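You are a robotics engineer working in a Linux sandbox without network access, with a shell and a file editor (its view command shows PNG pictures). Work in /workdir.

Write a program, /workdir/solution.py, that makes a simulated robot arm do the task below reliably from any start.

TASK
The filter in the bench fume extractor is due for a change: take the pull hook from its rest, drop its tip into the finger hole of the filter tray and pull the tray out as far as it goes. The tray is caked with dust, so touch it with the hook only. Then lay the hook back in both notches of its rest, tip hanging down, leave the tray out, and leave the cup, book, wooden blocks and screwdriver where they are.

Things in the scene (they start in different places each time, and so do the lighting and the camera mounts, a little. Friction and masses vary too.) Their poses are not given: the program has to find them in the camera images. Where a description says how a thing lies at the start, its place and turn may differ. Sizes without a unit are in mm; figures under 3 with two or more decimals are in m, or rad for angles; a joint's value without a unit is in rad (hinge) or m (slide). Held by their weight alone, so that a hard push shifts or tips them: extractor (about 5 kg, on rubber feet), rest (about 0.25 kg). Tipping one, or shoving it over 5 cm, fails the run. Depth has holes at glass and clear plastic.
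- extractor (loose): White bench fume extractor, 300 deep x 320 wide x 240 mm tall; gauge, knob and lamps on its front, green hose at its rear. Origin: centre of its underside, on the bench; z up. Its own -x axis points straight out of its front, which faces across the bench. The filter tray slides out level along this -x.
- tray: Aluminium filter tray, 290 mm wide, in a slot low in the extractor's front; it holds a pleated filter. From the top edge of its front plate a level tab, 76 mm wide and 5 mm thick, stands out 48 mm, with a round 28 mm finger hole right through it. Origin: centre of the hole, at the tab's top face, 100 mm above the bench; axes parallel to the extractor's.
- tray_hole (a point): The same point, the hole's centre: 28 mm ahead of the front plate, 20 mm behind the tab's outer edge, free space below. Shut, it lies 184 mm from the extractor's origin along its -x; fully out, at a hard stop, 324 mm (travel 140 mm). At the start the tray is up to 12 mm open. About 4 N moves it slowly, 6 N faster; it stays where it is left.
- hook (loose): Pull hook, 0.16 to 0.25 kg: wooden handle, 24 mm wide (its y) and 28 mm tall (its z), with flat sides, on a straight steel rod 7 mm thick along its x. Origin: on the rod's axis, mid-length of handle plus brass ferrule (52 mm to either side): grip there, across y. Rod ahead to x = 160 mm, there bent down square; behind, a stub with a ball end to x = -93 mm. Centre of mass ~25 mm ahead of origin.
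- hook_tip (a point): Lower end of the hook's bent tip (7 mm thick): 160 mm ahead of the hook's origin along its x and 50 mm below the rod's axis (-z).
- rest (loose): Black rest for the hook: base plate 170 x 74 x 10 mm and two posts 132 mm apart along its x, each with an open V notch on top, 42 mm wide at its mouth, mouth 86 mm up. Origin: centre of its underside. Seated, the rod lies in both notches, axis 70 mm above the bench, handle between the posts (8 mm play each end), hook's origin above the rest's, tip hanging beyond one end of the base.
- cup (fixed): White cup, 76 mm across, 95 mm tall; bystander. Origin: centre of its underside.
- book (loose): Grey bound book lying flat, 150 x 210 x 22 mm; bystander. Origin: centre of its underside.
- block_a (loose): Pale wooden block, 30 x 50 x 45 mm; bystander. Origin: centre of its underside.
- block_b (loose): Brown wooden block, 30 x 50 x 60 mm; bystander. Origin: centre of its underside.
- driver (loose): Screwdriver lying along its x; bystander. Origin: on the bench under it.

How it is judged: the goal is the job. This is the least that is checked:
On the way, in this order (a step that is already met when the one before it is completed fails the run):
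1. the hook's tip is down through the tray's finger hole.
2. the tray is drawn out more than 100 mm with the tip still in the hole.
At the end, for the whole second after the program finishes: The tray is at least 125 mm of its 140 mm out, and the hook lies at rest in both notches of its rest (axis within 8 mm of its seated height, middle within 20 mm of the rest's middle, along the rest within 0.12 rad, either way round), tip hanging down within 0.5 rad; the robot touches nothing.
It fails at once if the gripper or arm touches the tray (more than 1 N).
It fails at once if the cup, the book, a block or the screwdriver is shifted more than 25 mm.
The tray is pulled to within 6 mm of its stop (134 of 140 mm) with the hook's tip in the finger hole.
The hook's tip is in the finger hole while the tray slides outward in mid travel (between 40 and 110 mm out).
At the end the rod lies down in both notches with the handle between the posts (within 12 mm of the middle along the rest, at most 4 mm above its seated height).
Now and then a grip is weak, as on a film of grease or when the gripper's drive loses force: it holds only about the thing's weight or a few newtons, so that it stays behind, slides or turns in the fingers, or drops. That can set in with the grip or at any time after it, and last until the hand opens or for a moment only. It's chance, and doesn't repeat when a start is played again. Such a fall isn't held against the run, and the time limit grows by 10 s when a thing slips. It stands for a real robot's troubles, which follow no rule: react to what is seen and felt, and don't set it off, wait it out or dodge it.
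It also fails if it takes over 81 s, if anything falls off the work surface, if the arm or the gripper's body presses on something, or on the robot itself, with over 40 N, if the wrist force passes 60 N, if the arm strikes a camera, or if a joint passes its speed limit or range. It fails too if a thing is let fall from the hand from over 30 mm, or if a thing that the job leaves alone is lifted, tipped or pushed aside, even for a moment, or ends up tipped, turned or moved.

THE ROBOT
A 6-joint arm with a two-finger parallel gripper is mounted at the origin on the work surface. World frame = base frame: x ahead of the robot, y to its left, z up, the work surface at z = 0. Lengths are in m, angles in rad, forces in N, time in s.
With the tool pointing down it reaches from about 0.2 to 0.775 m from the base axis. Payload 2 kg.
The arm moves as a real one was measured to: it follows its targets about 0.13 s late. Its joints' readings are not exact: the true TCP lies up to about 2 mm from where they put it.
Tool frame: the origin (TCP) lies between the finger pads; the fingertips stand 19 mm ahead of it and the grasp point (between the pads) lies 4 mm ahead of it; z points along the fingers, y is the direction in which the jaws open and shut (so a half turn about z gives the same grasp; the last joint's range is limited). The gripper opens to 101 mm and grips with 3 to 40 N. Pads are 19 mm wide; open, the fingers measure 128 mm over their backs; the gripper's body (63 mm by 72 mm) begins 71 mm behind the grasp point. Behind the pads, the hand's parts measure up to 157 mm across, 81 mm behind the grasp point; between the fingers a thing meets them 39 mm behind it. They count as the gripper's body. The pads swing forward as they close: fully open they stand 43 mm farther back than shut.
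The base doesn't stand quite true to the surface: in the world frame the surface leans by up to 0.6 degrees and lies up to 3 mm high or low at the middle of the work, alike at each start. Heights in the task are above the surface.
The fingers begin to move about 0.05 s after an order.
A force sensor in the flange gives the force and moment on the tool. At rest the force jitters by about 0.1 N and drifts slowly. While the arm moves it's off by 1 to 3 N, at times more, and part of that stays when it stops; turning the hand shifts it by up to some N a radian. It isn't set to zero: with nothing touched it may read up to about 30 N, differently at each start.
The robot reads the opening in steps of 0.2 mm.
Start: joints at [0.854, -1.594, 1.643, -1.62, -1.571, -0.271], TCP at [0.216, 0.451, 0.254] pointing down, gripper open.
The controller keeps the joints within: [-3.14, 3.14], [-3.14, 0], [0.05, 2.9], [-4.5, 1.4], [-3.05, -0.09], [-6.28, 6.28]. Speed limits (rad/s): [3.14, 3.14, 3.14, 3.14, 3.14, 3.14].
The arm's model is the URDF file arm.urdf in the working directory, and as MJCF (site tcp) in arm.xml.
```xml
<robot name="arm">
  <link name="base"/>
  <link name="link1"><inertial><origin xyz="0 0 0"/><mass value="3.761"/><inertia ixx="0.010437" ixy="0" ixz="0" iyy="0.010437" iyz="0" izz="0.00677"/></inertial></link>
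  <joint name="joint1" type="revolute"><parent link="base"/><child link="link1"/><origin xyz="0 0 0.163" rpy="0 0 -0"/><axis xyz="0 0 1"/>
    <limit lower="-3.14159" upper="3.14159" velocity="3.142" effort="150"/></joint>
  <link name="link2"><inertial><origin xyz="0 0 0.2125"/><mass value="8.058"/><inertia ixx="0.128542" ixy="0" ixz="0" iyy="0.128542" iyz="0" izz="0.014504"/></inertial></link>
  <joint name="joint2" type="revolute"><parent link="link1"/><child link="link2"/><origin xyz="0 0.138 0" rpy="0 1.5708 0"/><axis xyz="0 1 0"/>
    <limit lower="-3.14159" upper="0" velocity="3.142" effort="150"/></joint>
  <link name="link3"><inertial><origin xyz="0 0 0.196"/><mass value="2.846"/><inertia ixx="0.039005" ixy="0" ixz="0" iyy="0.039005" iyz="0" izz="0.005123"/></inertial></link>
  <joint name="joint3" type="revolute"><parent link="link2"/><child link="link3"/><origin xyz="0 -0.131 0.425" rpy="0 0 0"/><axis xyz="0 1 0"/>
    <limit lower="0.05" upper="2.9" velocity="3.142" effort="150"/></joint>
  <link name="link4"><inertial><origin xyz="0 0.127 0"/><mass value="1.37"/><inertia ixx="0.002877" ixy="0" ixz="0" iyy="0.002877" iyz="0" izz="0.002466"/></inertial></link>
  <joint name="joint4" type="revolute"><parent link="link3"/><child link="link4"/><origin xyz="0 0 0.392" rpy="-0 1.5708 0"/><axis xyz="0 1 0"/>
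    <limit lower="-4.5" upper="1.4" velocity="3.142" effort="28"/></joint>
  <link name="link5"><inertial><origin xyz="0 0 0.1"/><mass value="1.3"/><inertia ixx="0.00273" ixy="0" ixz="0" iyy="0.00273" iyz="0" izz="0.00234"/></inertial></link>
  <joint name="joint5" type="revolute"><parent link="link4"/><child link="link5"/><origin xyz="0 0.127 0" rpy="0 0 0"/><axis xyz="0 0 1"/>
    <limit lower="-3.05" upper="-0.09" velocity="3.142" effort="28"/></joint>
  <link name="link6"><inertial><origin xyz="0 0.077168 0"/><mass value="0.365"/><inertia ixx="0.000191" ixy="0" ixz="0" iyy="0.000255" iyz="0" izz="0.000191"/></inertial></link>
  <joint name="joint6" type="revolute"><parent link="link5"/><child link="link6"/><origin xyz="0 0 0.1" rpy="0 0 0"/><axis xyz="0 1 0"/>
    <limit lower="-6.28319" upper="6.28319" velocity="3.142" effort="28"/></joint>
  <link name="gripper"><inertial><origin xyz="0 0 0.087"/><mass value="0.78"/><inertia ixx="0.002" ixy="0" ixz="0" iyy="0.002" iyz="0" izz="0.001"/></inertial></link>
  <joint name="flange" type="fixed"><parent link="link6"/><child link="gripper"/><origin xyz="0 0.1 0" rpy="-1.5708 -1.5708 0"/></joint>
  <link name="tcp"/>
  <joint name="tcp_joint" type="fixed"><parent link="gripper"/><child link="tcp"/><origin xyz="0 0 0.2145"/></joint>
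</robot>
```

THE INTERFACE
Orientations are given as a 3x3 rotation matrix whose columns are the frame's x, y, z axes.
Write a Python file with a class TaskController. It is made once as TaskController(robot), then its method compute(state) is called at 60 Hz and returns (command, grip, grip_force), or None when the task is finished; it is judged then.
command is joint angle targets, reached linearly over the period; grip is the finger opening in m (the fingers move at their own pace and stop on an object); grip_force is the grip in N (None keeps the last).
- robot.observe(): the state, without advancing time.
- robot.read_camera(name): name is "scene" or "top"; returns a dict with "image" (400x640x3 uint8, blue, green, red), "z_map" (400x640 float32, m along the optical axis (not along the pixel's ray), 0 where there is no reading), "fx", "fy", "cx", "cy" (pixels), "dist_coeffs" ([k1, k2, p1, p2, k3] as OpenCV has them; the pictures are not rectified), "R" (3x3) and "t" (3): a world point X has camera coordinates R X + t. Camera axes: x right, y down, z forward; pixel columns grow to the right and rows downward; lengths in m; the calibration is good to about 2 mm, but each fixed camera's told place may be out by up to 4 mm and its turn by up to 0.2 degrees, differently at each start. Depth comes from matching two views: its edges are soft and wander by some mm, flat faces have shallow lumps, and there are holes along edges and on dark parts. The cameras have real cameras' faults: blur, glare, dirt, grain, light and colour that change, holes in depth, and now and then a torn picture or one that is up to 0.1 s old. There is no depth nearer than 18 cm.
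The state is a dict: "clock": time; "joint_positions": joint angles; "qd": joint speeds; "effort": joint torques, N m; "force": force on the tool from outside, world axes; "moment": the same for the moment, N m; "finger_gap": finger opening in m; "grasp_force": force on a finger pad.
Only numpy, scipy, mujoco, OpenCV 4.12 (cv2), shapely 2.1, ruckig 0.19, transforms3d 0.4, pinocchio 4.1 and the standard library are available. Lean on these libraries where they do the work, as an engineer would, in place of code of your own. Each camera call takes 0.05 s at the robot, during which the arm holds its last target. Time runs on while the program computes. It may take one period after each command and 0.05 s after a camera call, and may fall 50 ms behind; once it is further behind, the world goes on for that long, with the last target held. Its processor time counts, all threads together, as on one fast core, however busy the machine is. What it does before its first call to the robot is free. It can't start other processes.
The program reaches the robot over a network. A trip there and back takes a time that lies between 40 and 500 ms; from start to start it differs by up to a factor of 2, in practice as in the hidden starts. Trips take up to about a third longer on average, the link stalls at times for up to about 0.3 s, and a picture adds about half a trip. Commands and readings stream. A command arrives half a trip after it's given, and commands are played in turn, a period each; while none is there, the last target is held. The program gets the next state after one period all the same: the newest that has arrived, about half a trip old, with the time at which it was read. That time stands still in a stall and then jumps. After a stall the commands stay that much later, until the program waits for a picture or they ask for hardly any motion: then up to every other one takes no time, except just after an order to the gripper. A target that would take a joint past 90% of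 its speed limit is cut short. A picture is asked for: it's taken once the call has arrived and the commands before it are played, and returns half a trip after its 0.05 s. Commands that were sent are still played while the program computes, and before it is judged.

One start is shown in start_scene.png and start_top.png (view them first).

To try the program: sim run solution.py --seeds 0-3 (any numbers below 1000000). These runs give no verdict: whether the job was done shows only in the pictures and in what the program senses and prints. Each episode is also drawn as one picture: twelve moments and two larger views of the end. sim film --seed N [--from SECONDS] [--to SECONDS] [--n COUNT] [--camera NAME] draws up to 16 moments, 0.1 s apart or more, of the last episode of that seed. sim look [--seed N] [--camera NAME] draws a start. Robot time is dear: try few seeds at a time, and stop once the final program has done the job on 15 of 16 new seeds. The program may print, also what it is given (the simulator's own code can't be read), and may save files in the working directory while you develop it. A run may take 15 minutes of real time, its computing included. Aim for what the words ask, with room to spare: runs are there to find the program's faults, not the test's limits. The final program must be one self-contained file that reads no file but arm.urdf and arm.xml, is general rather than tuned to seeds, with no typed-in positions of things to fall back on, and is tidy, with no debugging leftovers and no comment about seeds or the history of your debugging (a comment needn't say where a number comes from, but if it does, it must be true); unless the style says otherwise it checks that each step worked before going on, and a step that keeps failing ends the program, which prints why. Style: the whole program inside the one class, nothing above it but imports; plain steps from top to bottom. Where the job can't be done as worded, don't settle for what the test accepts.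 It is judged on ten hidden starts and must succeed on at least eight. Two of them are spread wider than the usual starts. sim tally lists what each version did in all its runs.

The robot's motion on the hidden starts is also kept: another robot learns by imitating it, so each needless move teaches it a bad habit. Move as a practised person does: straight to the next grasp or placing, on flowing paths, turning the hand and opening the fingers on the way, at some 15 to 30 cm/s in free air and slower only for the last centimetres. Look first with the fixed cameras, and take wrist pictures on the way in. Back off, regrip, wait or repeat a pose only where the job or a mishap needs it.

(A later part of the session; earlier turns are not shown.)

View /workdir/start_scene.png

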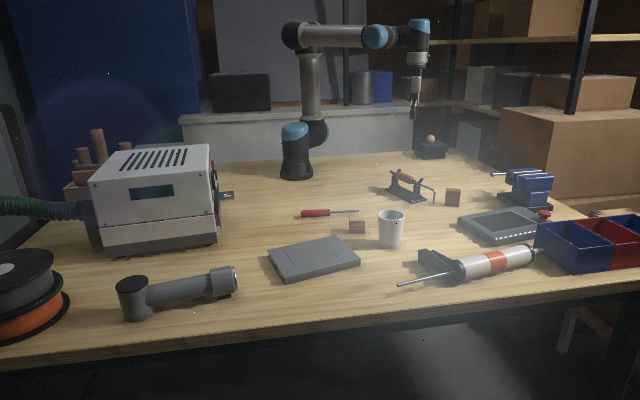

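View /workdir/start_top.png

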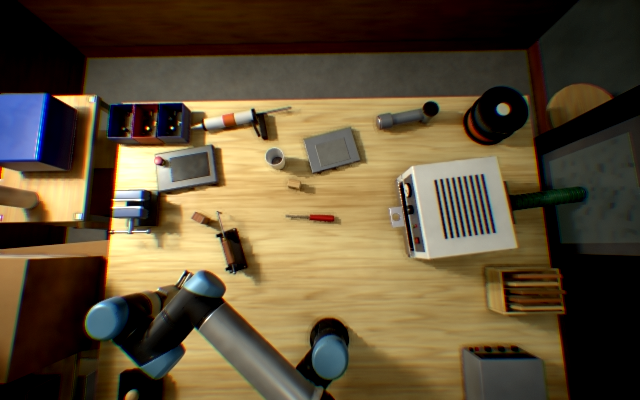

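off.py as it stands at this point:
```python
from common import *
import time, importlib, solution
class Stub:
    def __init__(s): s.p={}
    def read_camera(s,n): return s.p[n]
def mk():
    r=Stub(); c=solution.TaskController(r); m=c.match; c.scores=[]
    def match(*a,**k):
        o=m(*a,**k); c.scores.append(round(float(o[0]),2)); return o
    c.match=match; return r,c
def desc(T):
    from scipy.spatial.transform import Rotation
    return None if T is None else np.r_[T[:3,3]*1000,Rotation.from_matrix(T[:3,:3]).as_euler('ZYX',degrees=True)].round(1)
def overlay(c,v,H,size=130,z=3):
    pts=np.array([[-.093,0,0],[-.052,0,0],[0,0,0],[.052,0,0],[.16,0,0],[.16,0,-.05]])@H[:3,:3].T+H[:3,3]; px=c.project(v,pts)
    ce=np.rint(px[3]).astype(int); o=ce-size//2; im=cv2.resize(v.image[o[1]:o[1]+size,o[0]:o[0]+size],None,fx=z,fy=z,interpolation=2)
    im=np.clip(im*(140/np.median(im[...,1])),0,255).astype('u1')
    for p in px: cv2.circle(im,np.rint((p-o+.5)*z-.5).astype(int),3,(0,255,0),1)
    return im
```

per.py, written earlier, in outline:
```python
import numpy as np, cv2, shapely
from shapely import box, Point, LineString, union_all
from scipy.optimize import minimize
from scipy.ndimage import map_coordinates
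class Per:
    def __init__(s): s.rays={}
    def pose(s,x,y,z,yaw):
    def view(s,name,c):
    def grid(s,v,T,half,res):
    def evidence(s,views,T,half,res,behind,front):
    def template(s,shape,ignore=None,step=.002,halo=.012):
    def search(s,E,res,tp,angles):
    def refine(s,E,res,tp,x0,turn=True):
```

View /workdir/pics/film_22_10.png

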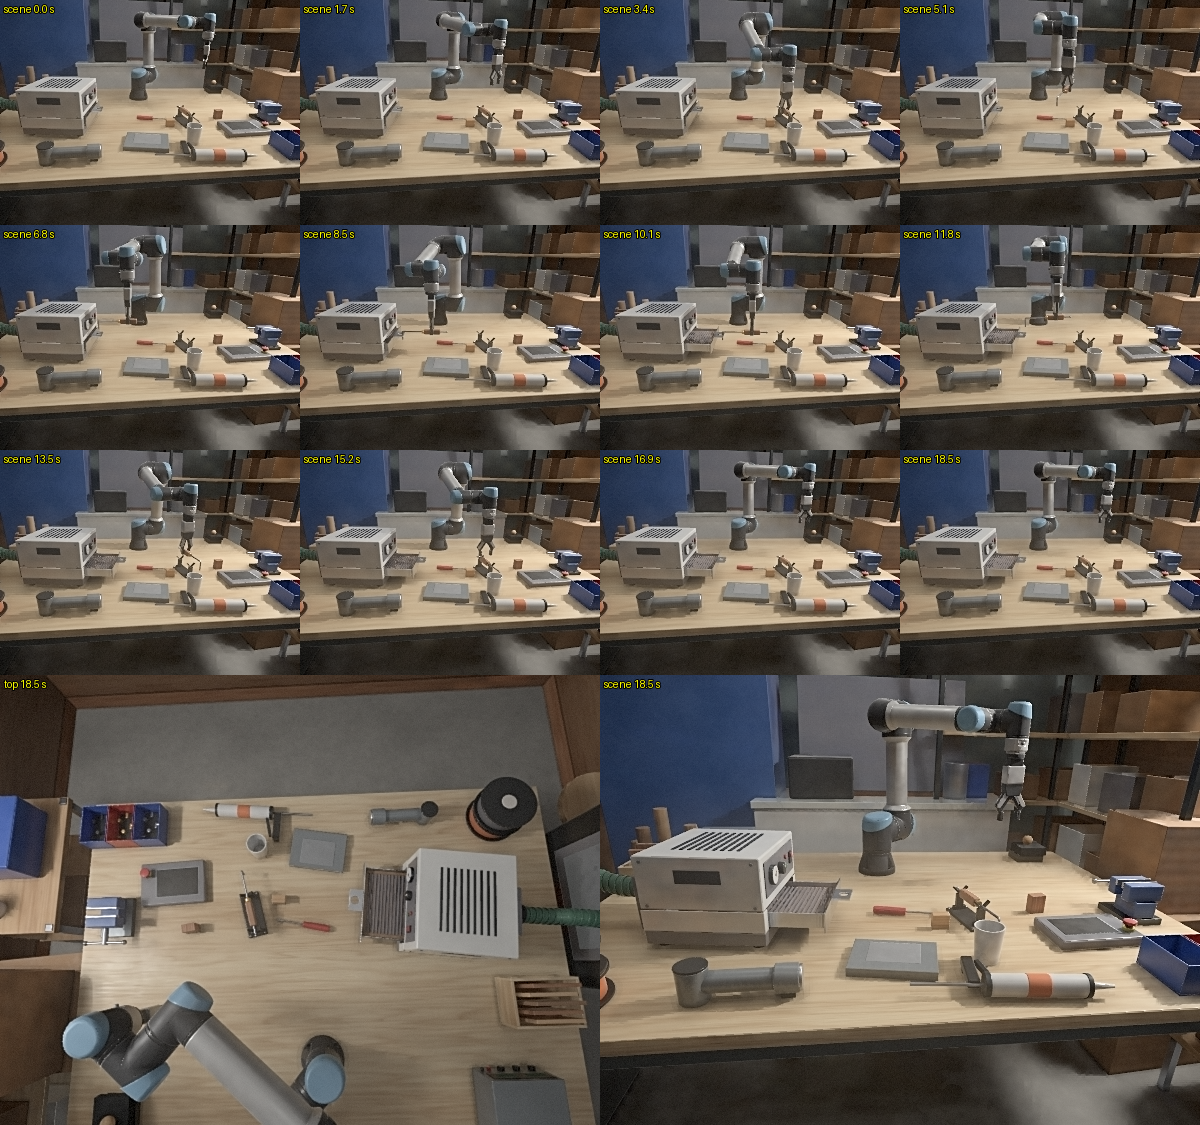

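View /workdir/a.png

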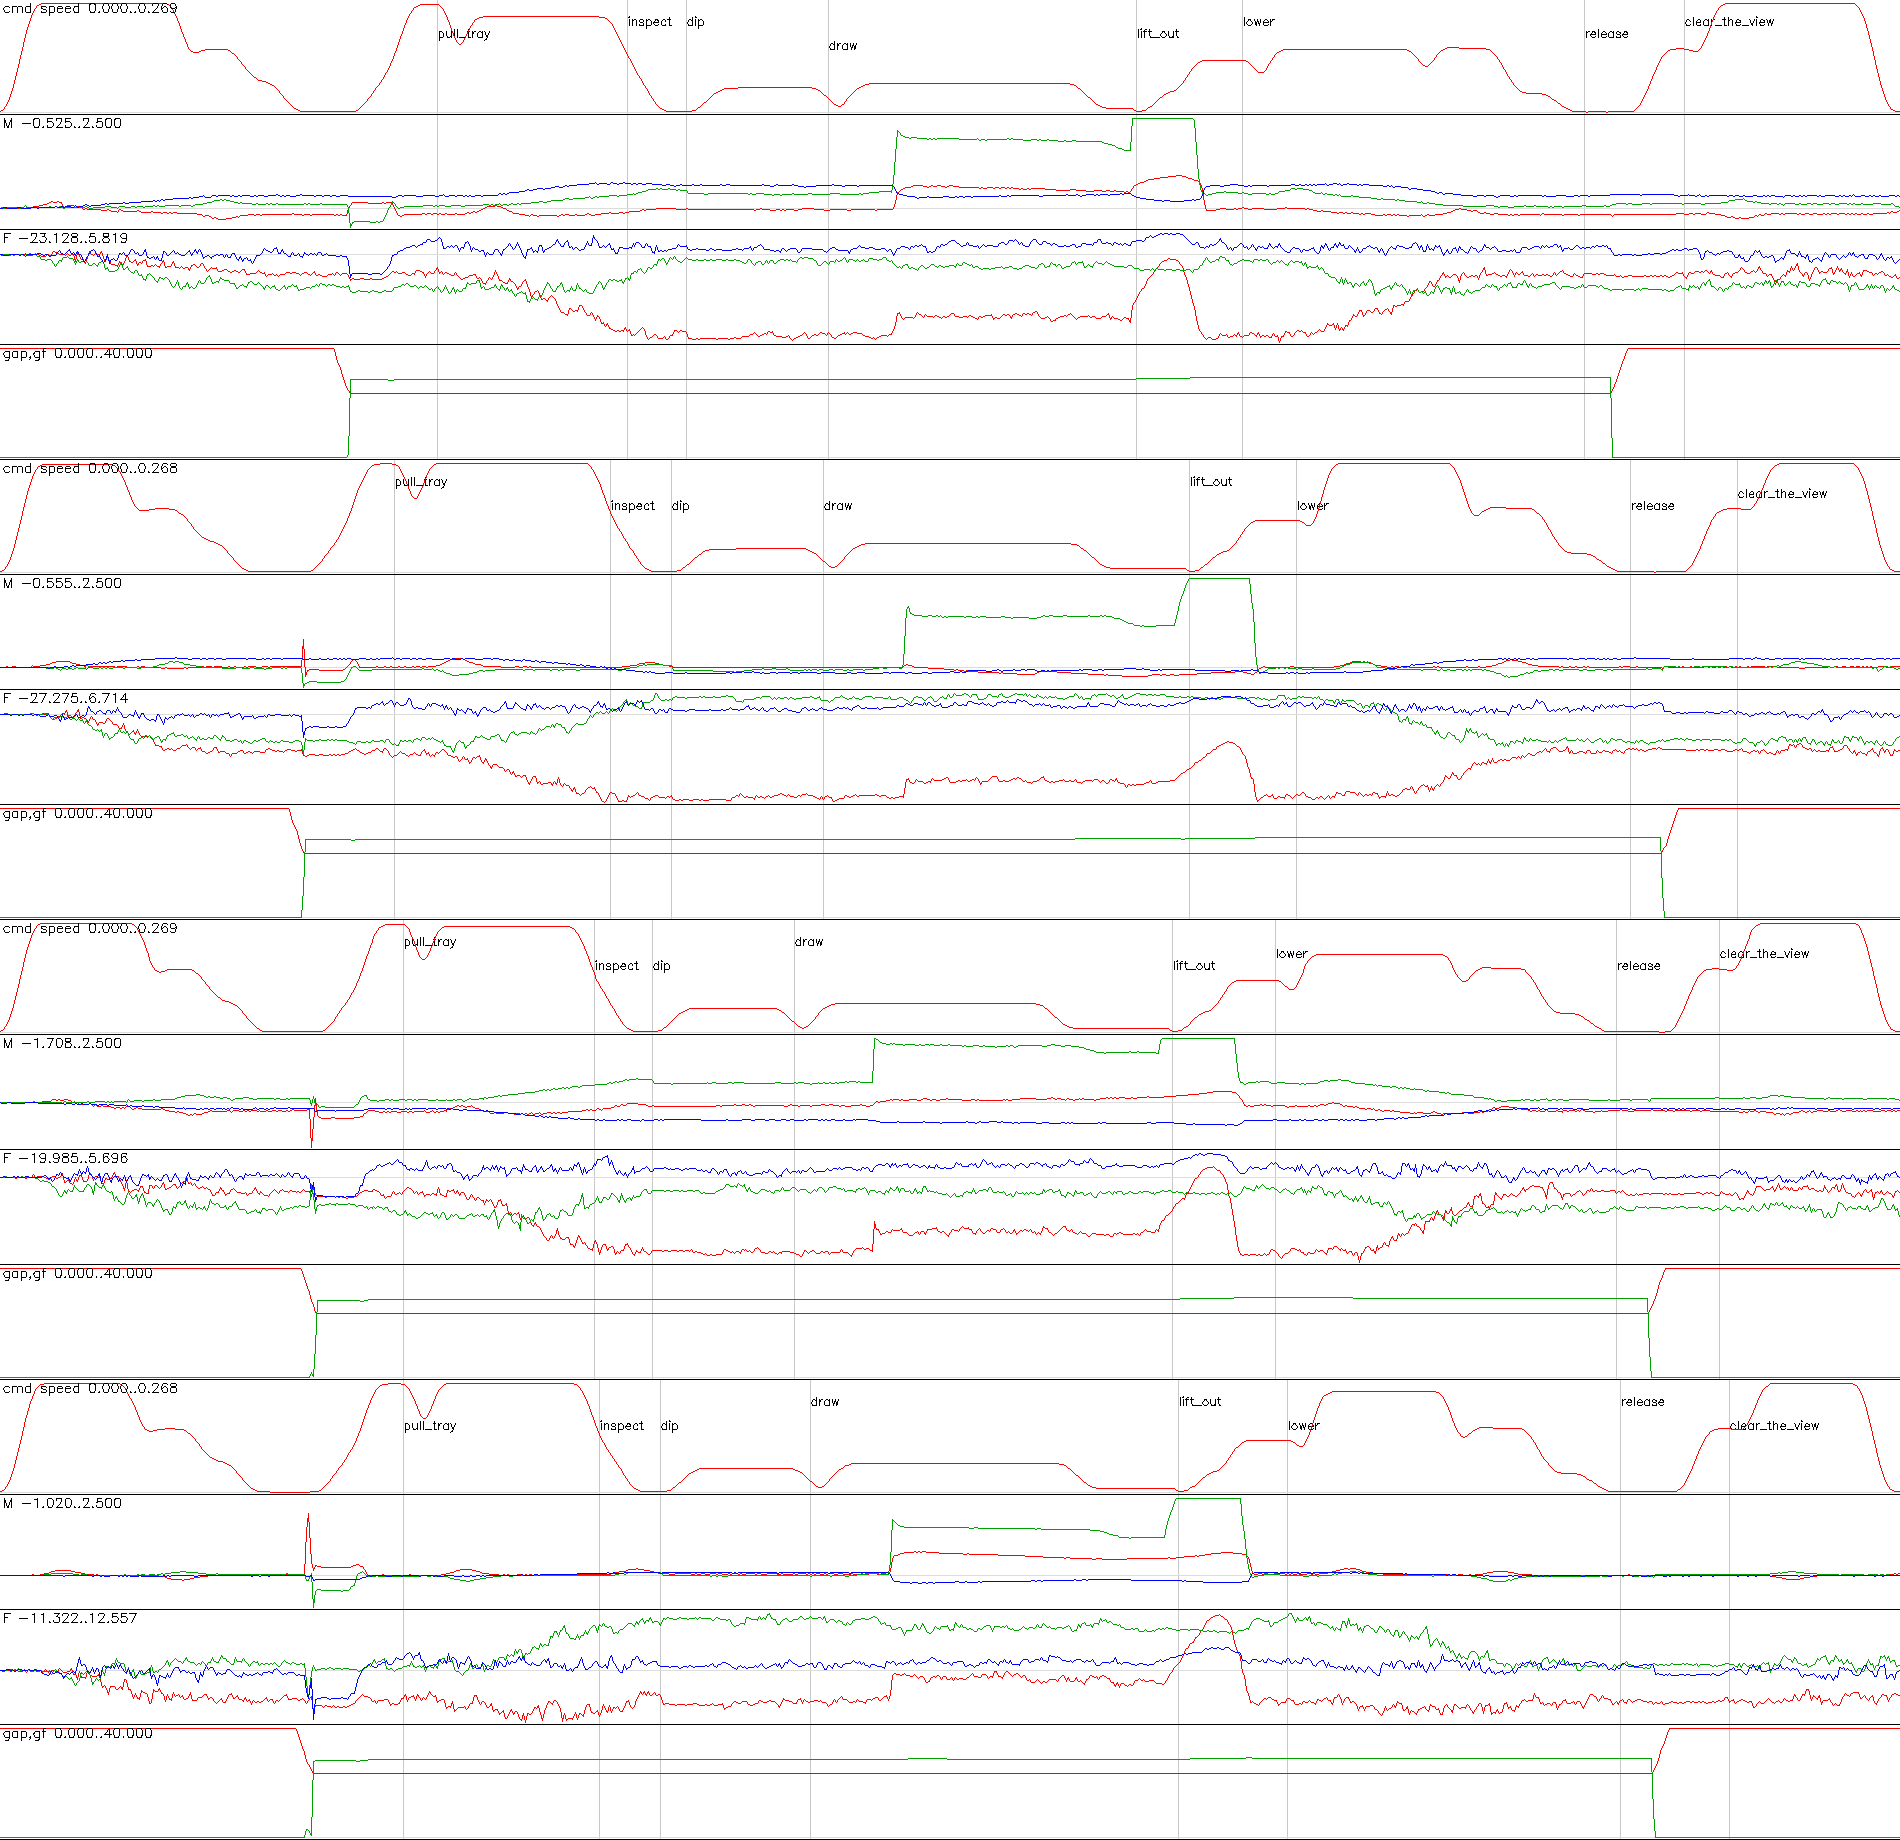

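```bash
cd /workdir; cat > t6.py <<'E'
from off import *
import shapely
from per import Per
TG=Per().template(shapely.box(-.016,.0,.016,.2),ignore=shapely.box(-1,-1,1,.03)|shapely.box(-1,.065,1,1),step=.0019)
TG2=Per().template(shapely.box(-.019,.0,.019,.2),ignore=shapely.box(-1,-1,1,.03)|shapely.box(-1,.12,1,1),step=.0019,halo=.02)
ims=[]
for f in sorted(glob.glob('data/b_*')+glob.glob('data/r_*')+glob.glob('data/x_*')):
    b=pickle.load(open(f,'rb')); r,c=mk(); P=b['pics']; r.p['top']=P[0][2]; c.find_things()
    for n,t,pic,st,q in P:
        if n=='scene' and t in('hover','inspect','lifted'):
            r.p['scene']=pic; v=c.look('scene'); T=fk(q); G=c.frame(z=.002,roll=np.pi)
            if T[:3,0]@c.hole[:3,0]<0: G=G@c.frame(yaw=np.pi)
            sq=T@np.linalg.inv(G); pl=sq@c.frame(roll=np.pi/2)
            c.aim=T; c.hold=c.square_hold=G; c.grip_roll=0; c.wait=lambda *a,**k: iter(())
            try: next(c.inspect())
            except StopIteration as e: h,o=e.value
            out=[c.offset(sq,h)[0],c.offset(c.hole,o)[0]]
            for tp in (TG,TG2):
                sc,p=c.match(v,c.on_plane(v,.06,.07),pl,tp,(.016,.0),0,cell=.002); out+=[c.offset(sq,p)[0]]
            print(f[5:12],t,(np.array(out)*1e3).round(1),round(sc,2),c.scores[-4:-2],round(-np.arcsin(h[2,0]),3))
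            if t!='lifted':
                y,x=np.mgrid[150:-30:-1,-70:70]/1000; px=c.project(v,x[...,None]*pl[:3,0]+y[...,None]*pl[:3,1]+pl[:3,3]).astype('f4')
                a=cv2.remap(v.image,px,None,2); e=cv2.cvtColor(((cv2.remap(c.on_plane(v,.06,.07)(pl).astype('f4'),px,None,1)+1)*127).astype('u1'),8)
                im=np.vstack([a,e]); im[:,int(70+out[3]*1e3)]=(0,0,255); ims.append(im)
cv2.imwrite('a.png',np.hstack(ims))
E
python3 t6.py
```

View /workdir/a.png

```text
b_17992 hover [-1.5  5.5  0.4  0.8] 0.73 [0.41, 0.42] -0.01
b_17992 lifted [ 2.6  0.  -0.6 -0.8] 0.47 [0.4, 0.1] 0.026
b_17992 hover [ 1.3 -1.   2.   5.3] 0.51 [0.45, 0.5] 0.005
b_17992 lifted [ 2.4  0.  -0.9  3. ] 0.55 [0.49, 0.0] 0.009
b_17992 hover [ 0.4 -1.7  2.5  1.4] 0.58 [0.5, 0.42] -0.003
b_17992 lifted [2.6 0.  5.7 4.7] 0.6 [0.47, 0.01] 0.007
b_17992 hover [ 6.5 -1.6 11.9  7.3] 0.62 [0.5, 0.43] 0.002
b_17992 lifted [10.5  0.   7.2  9.7] 0.51 [0.44, 0.01] 0.008
r_17992 inspect [ 2.  -3.5 -3.  -0.9] 0.57 [0.52, 0.38] 0.003
r_17992 inspect [-2.9  2.8  4.5  4. ] 0.55 [0.52, 0.46] -0.011
r_17992 inspect [4.2 2.3 1.3 1. ] 0.56 [0.47, 0.45] -0.01
r_17992 inspect [ 9.5  8.3 11.   6.8] 0.58 [0.46, 0.51] -0.001
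x_back_ hover [ 2.7 -2.5 -1.1  3.9] 0.51 [0.46, 0.4] -0.006
x_back_ lifted [5.2 0.  4.2 1.1] 0.62 [0.43, 0.12] 0.016
x_pull_ hover [ 1.  -3.8  5.1  7. ] 0.58 [0.49, 0.49] 0.044
x_weak_ hover [-2.1 -2.9  0.6  0.5] 0.58 [0.49, 0.43] 0.699
x_weakp hover [-1.5  1.6 -0.5  7. ] 0.5 [0.42, 0.41] -0.014
x_weakp lifted [ 4.7  0.  -0.5  1.6] 0.54 [0.4, 0.01] 0.488
```

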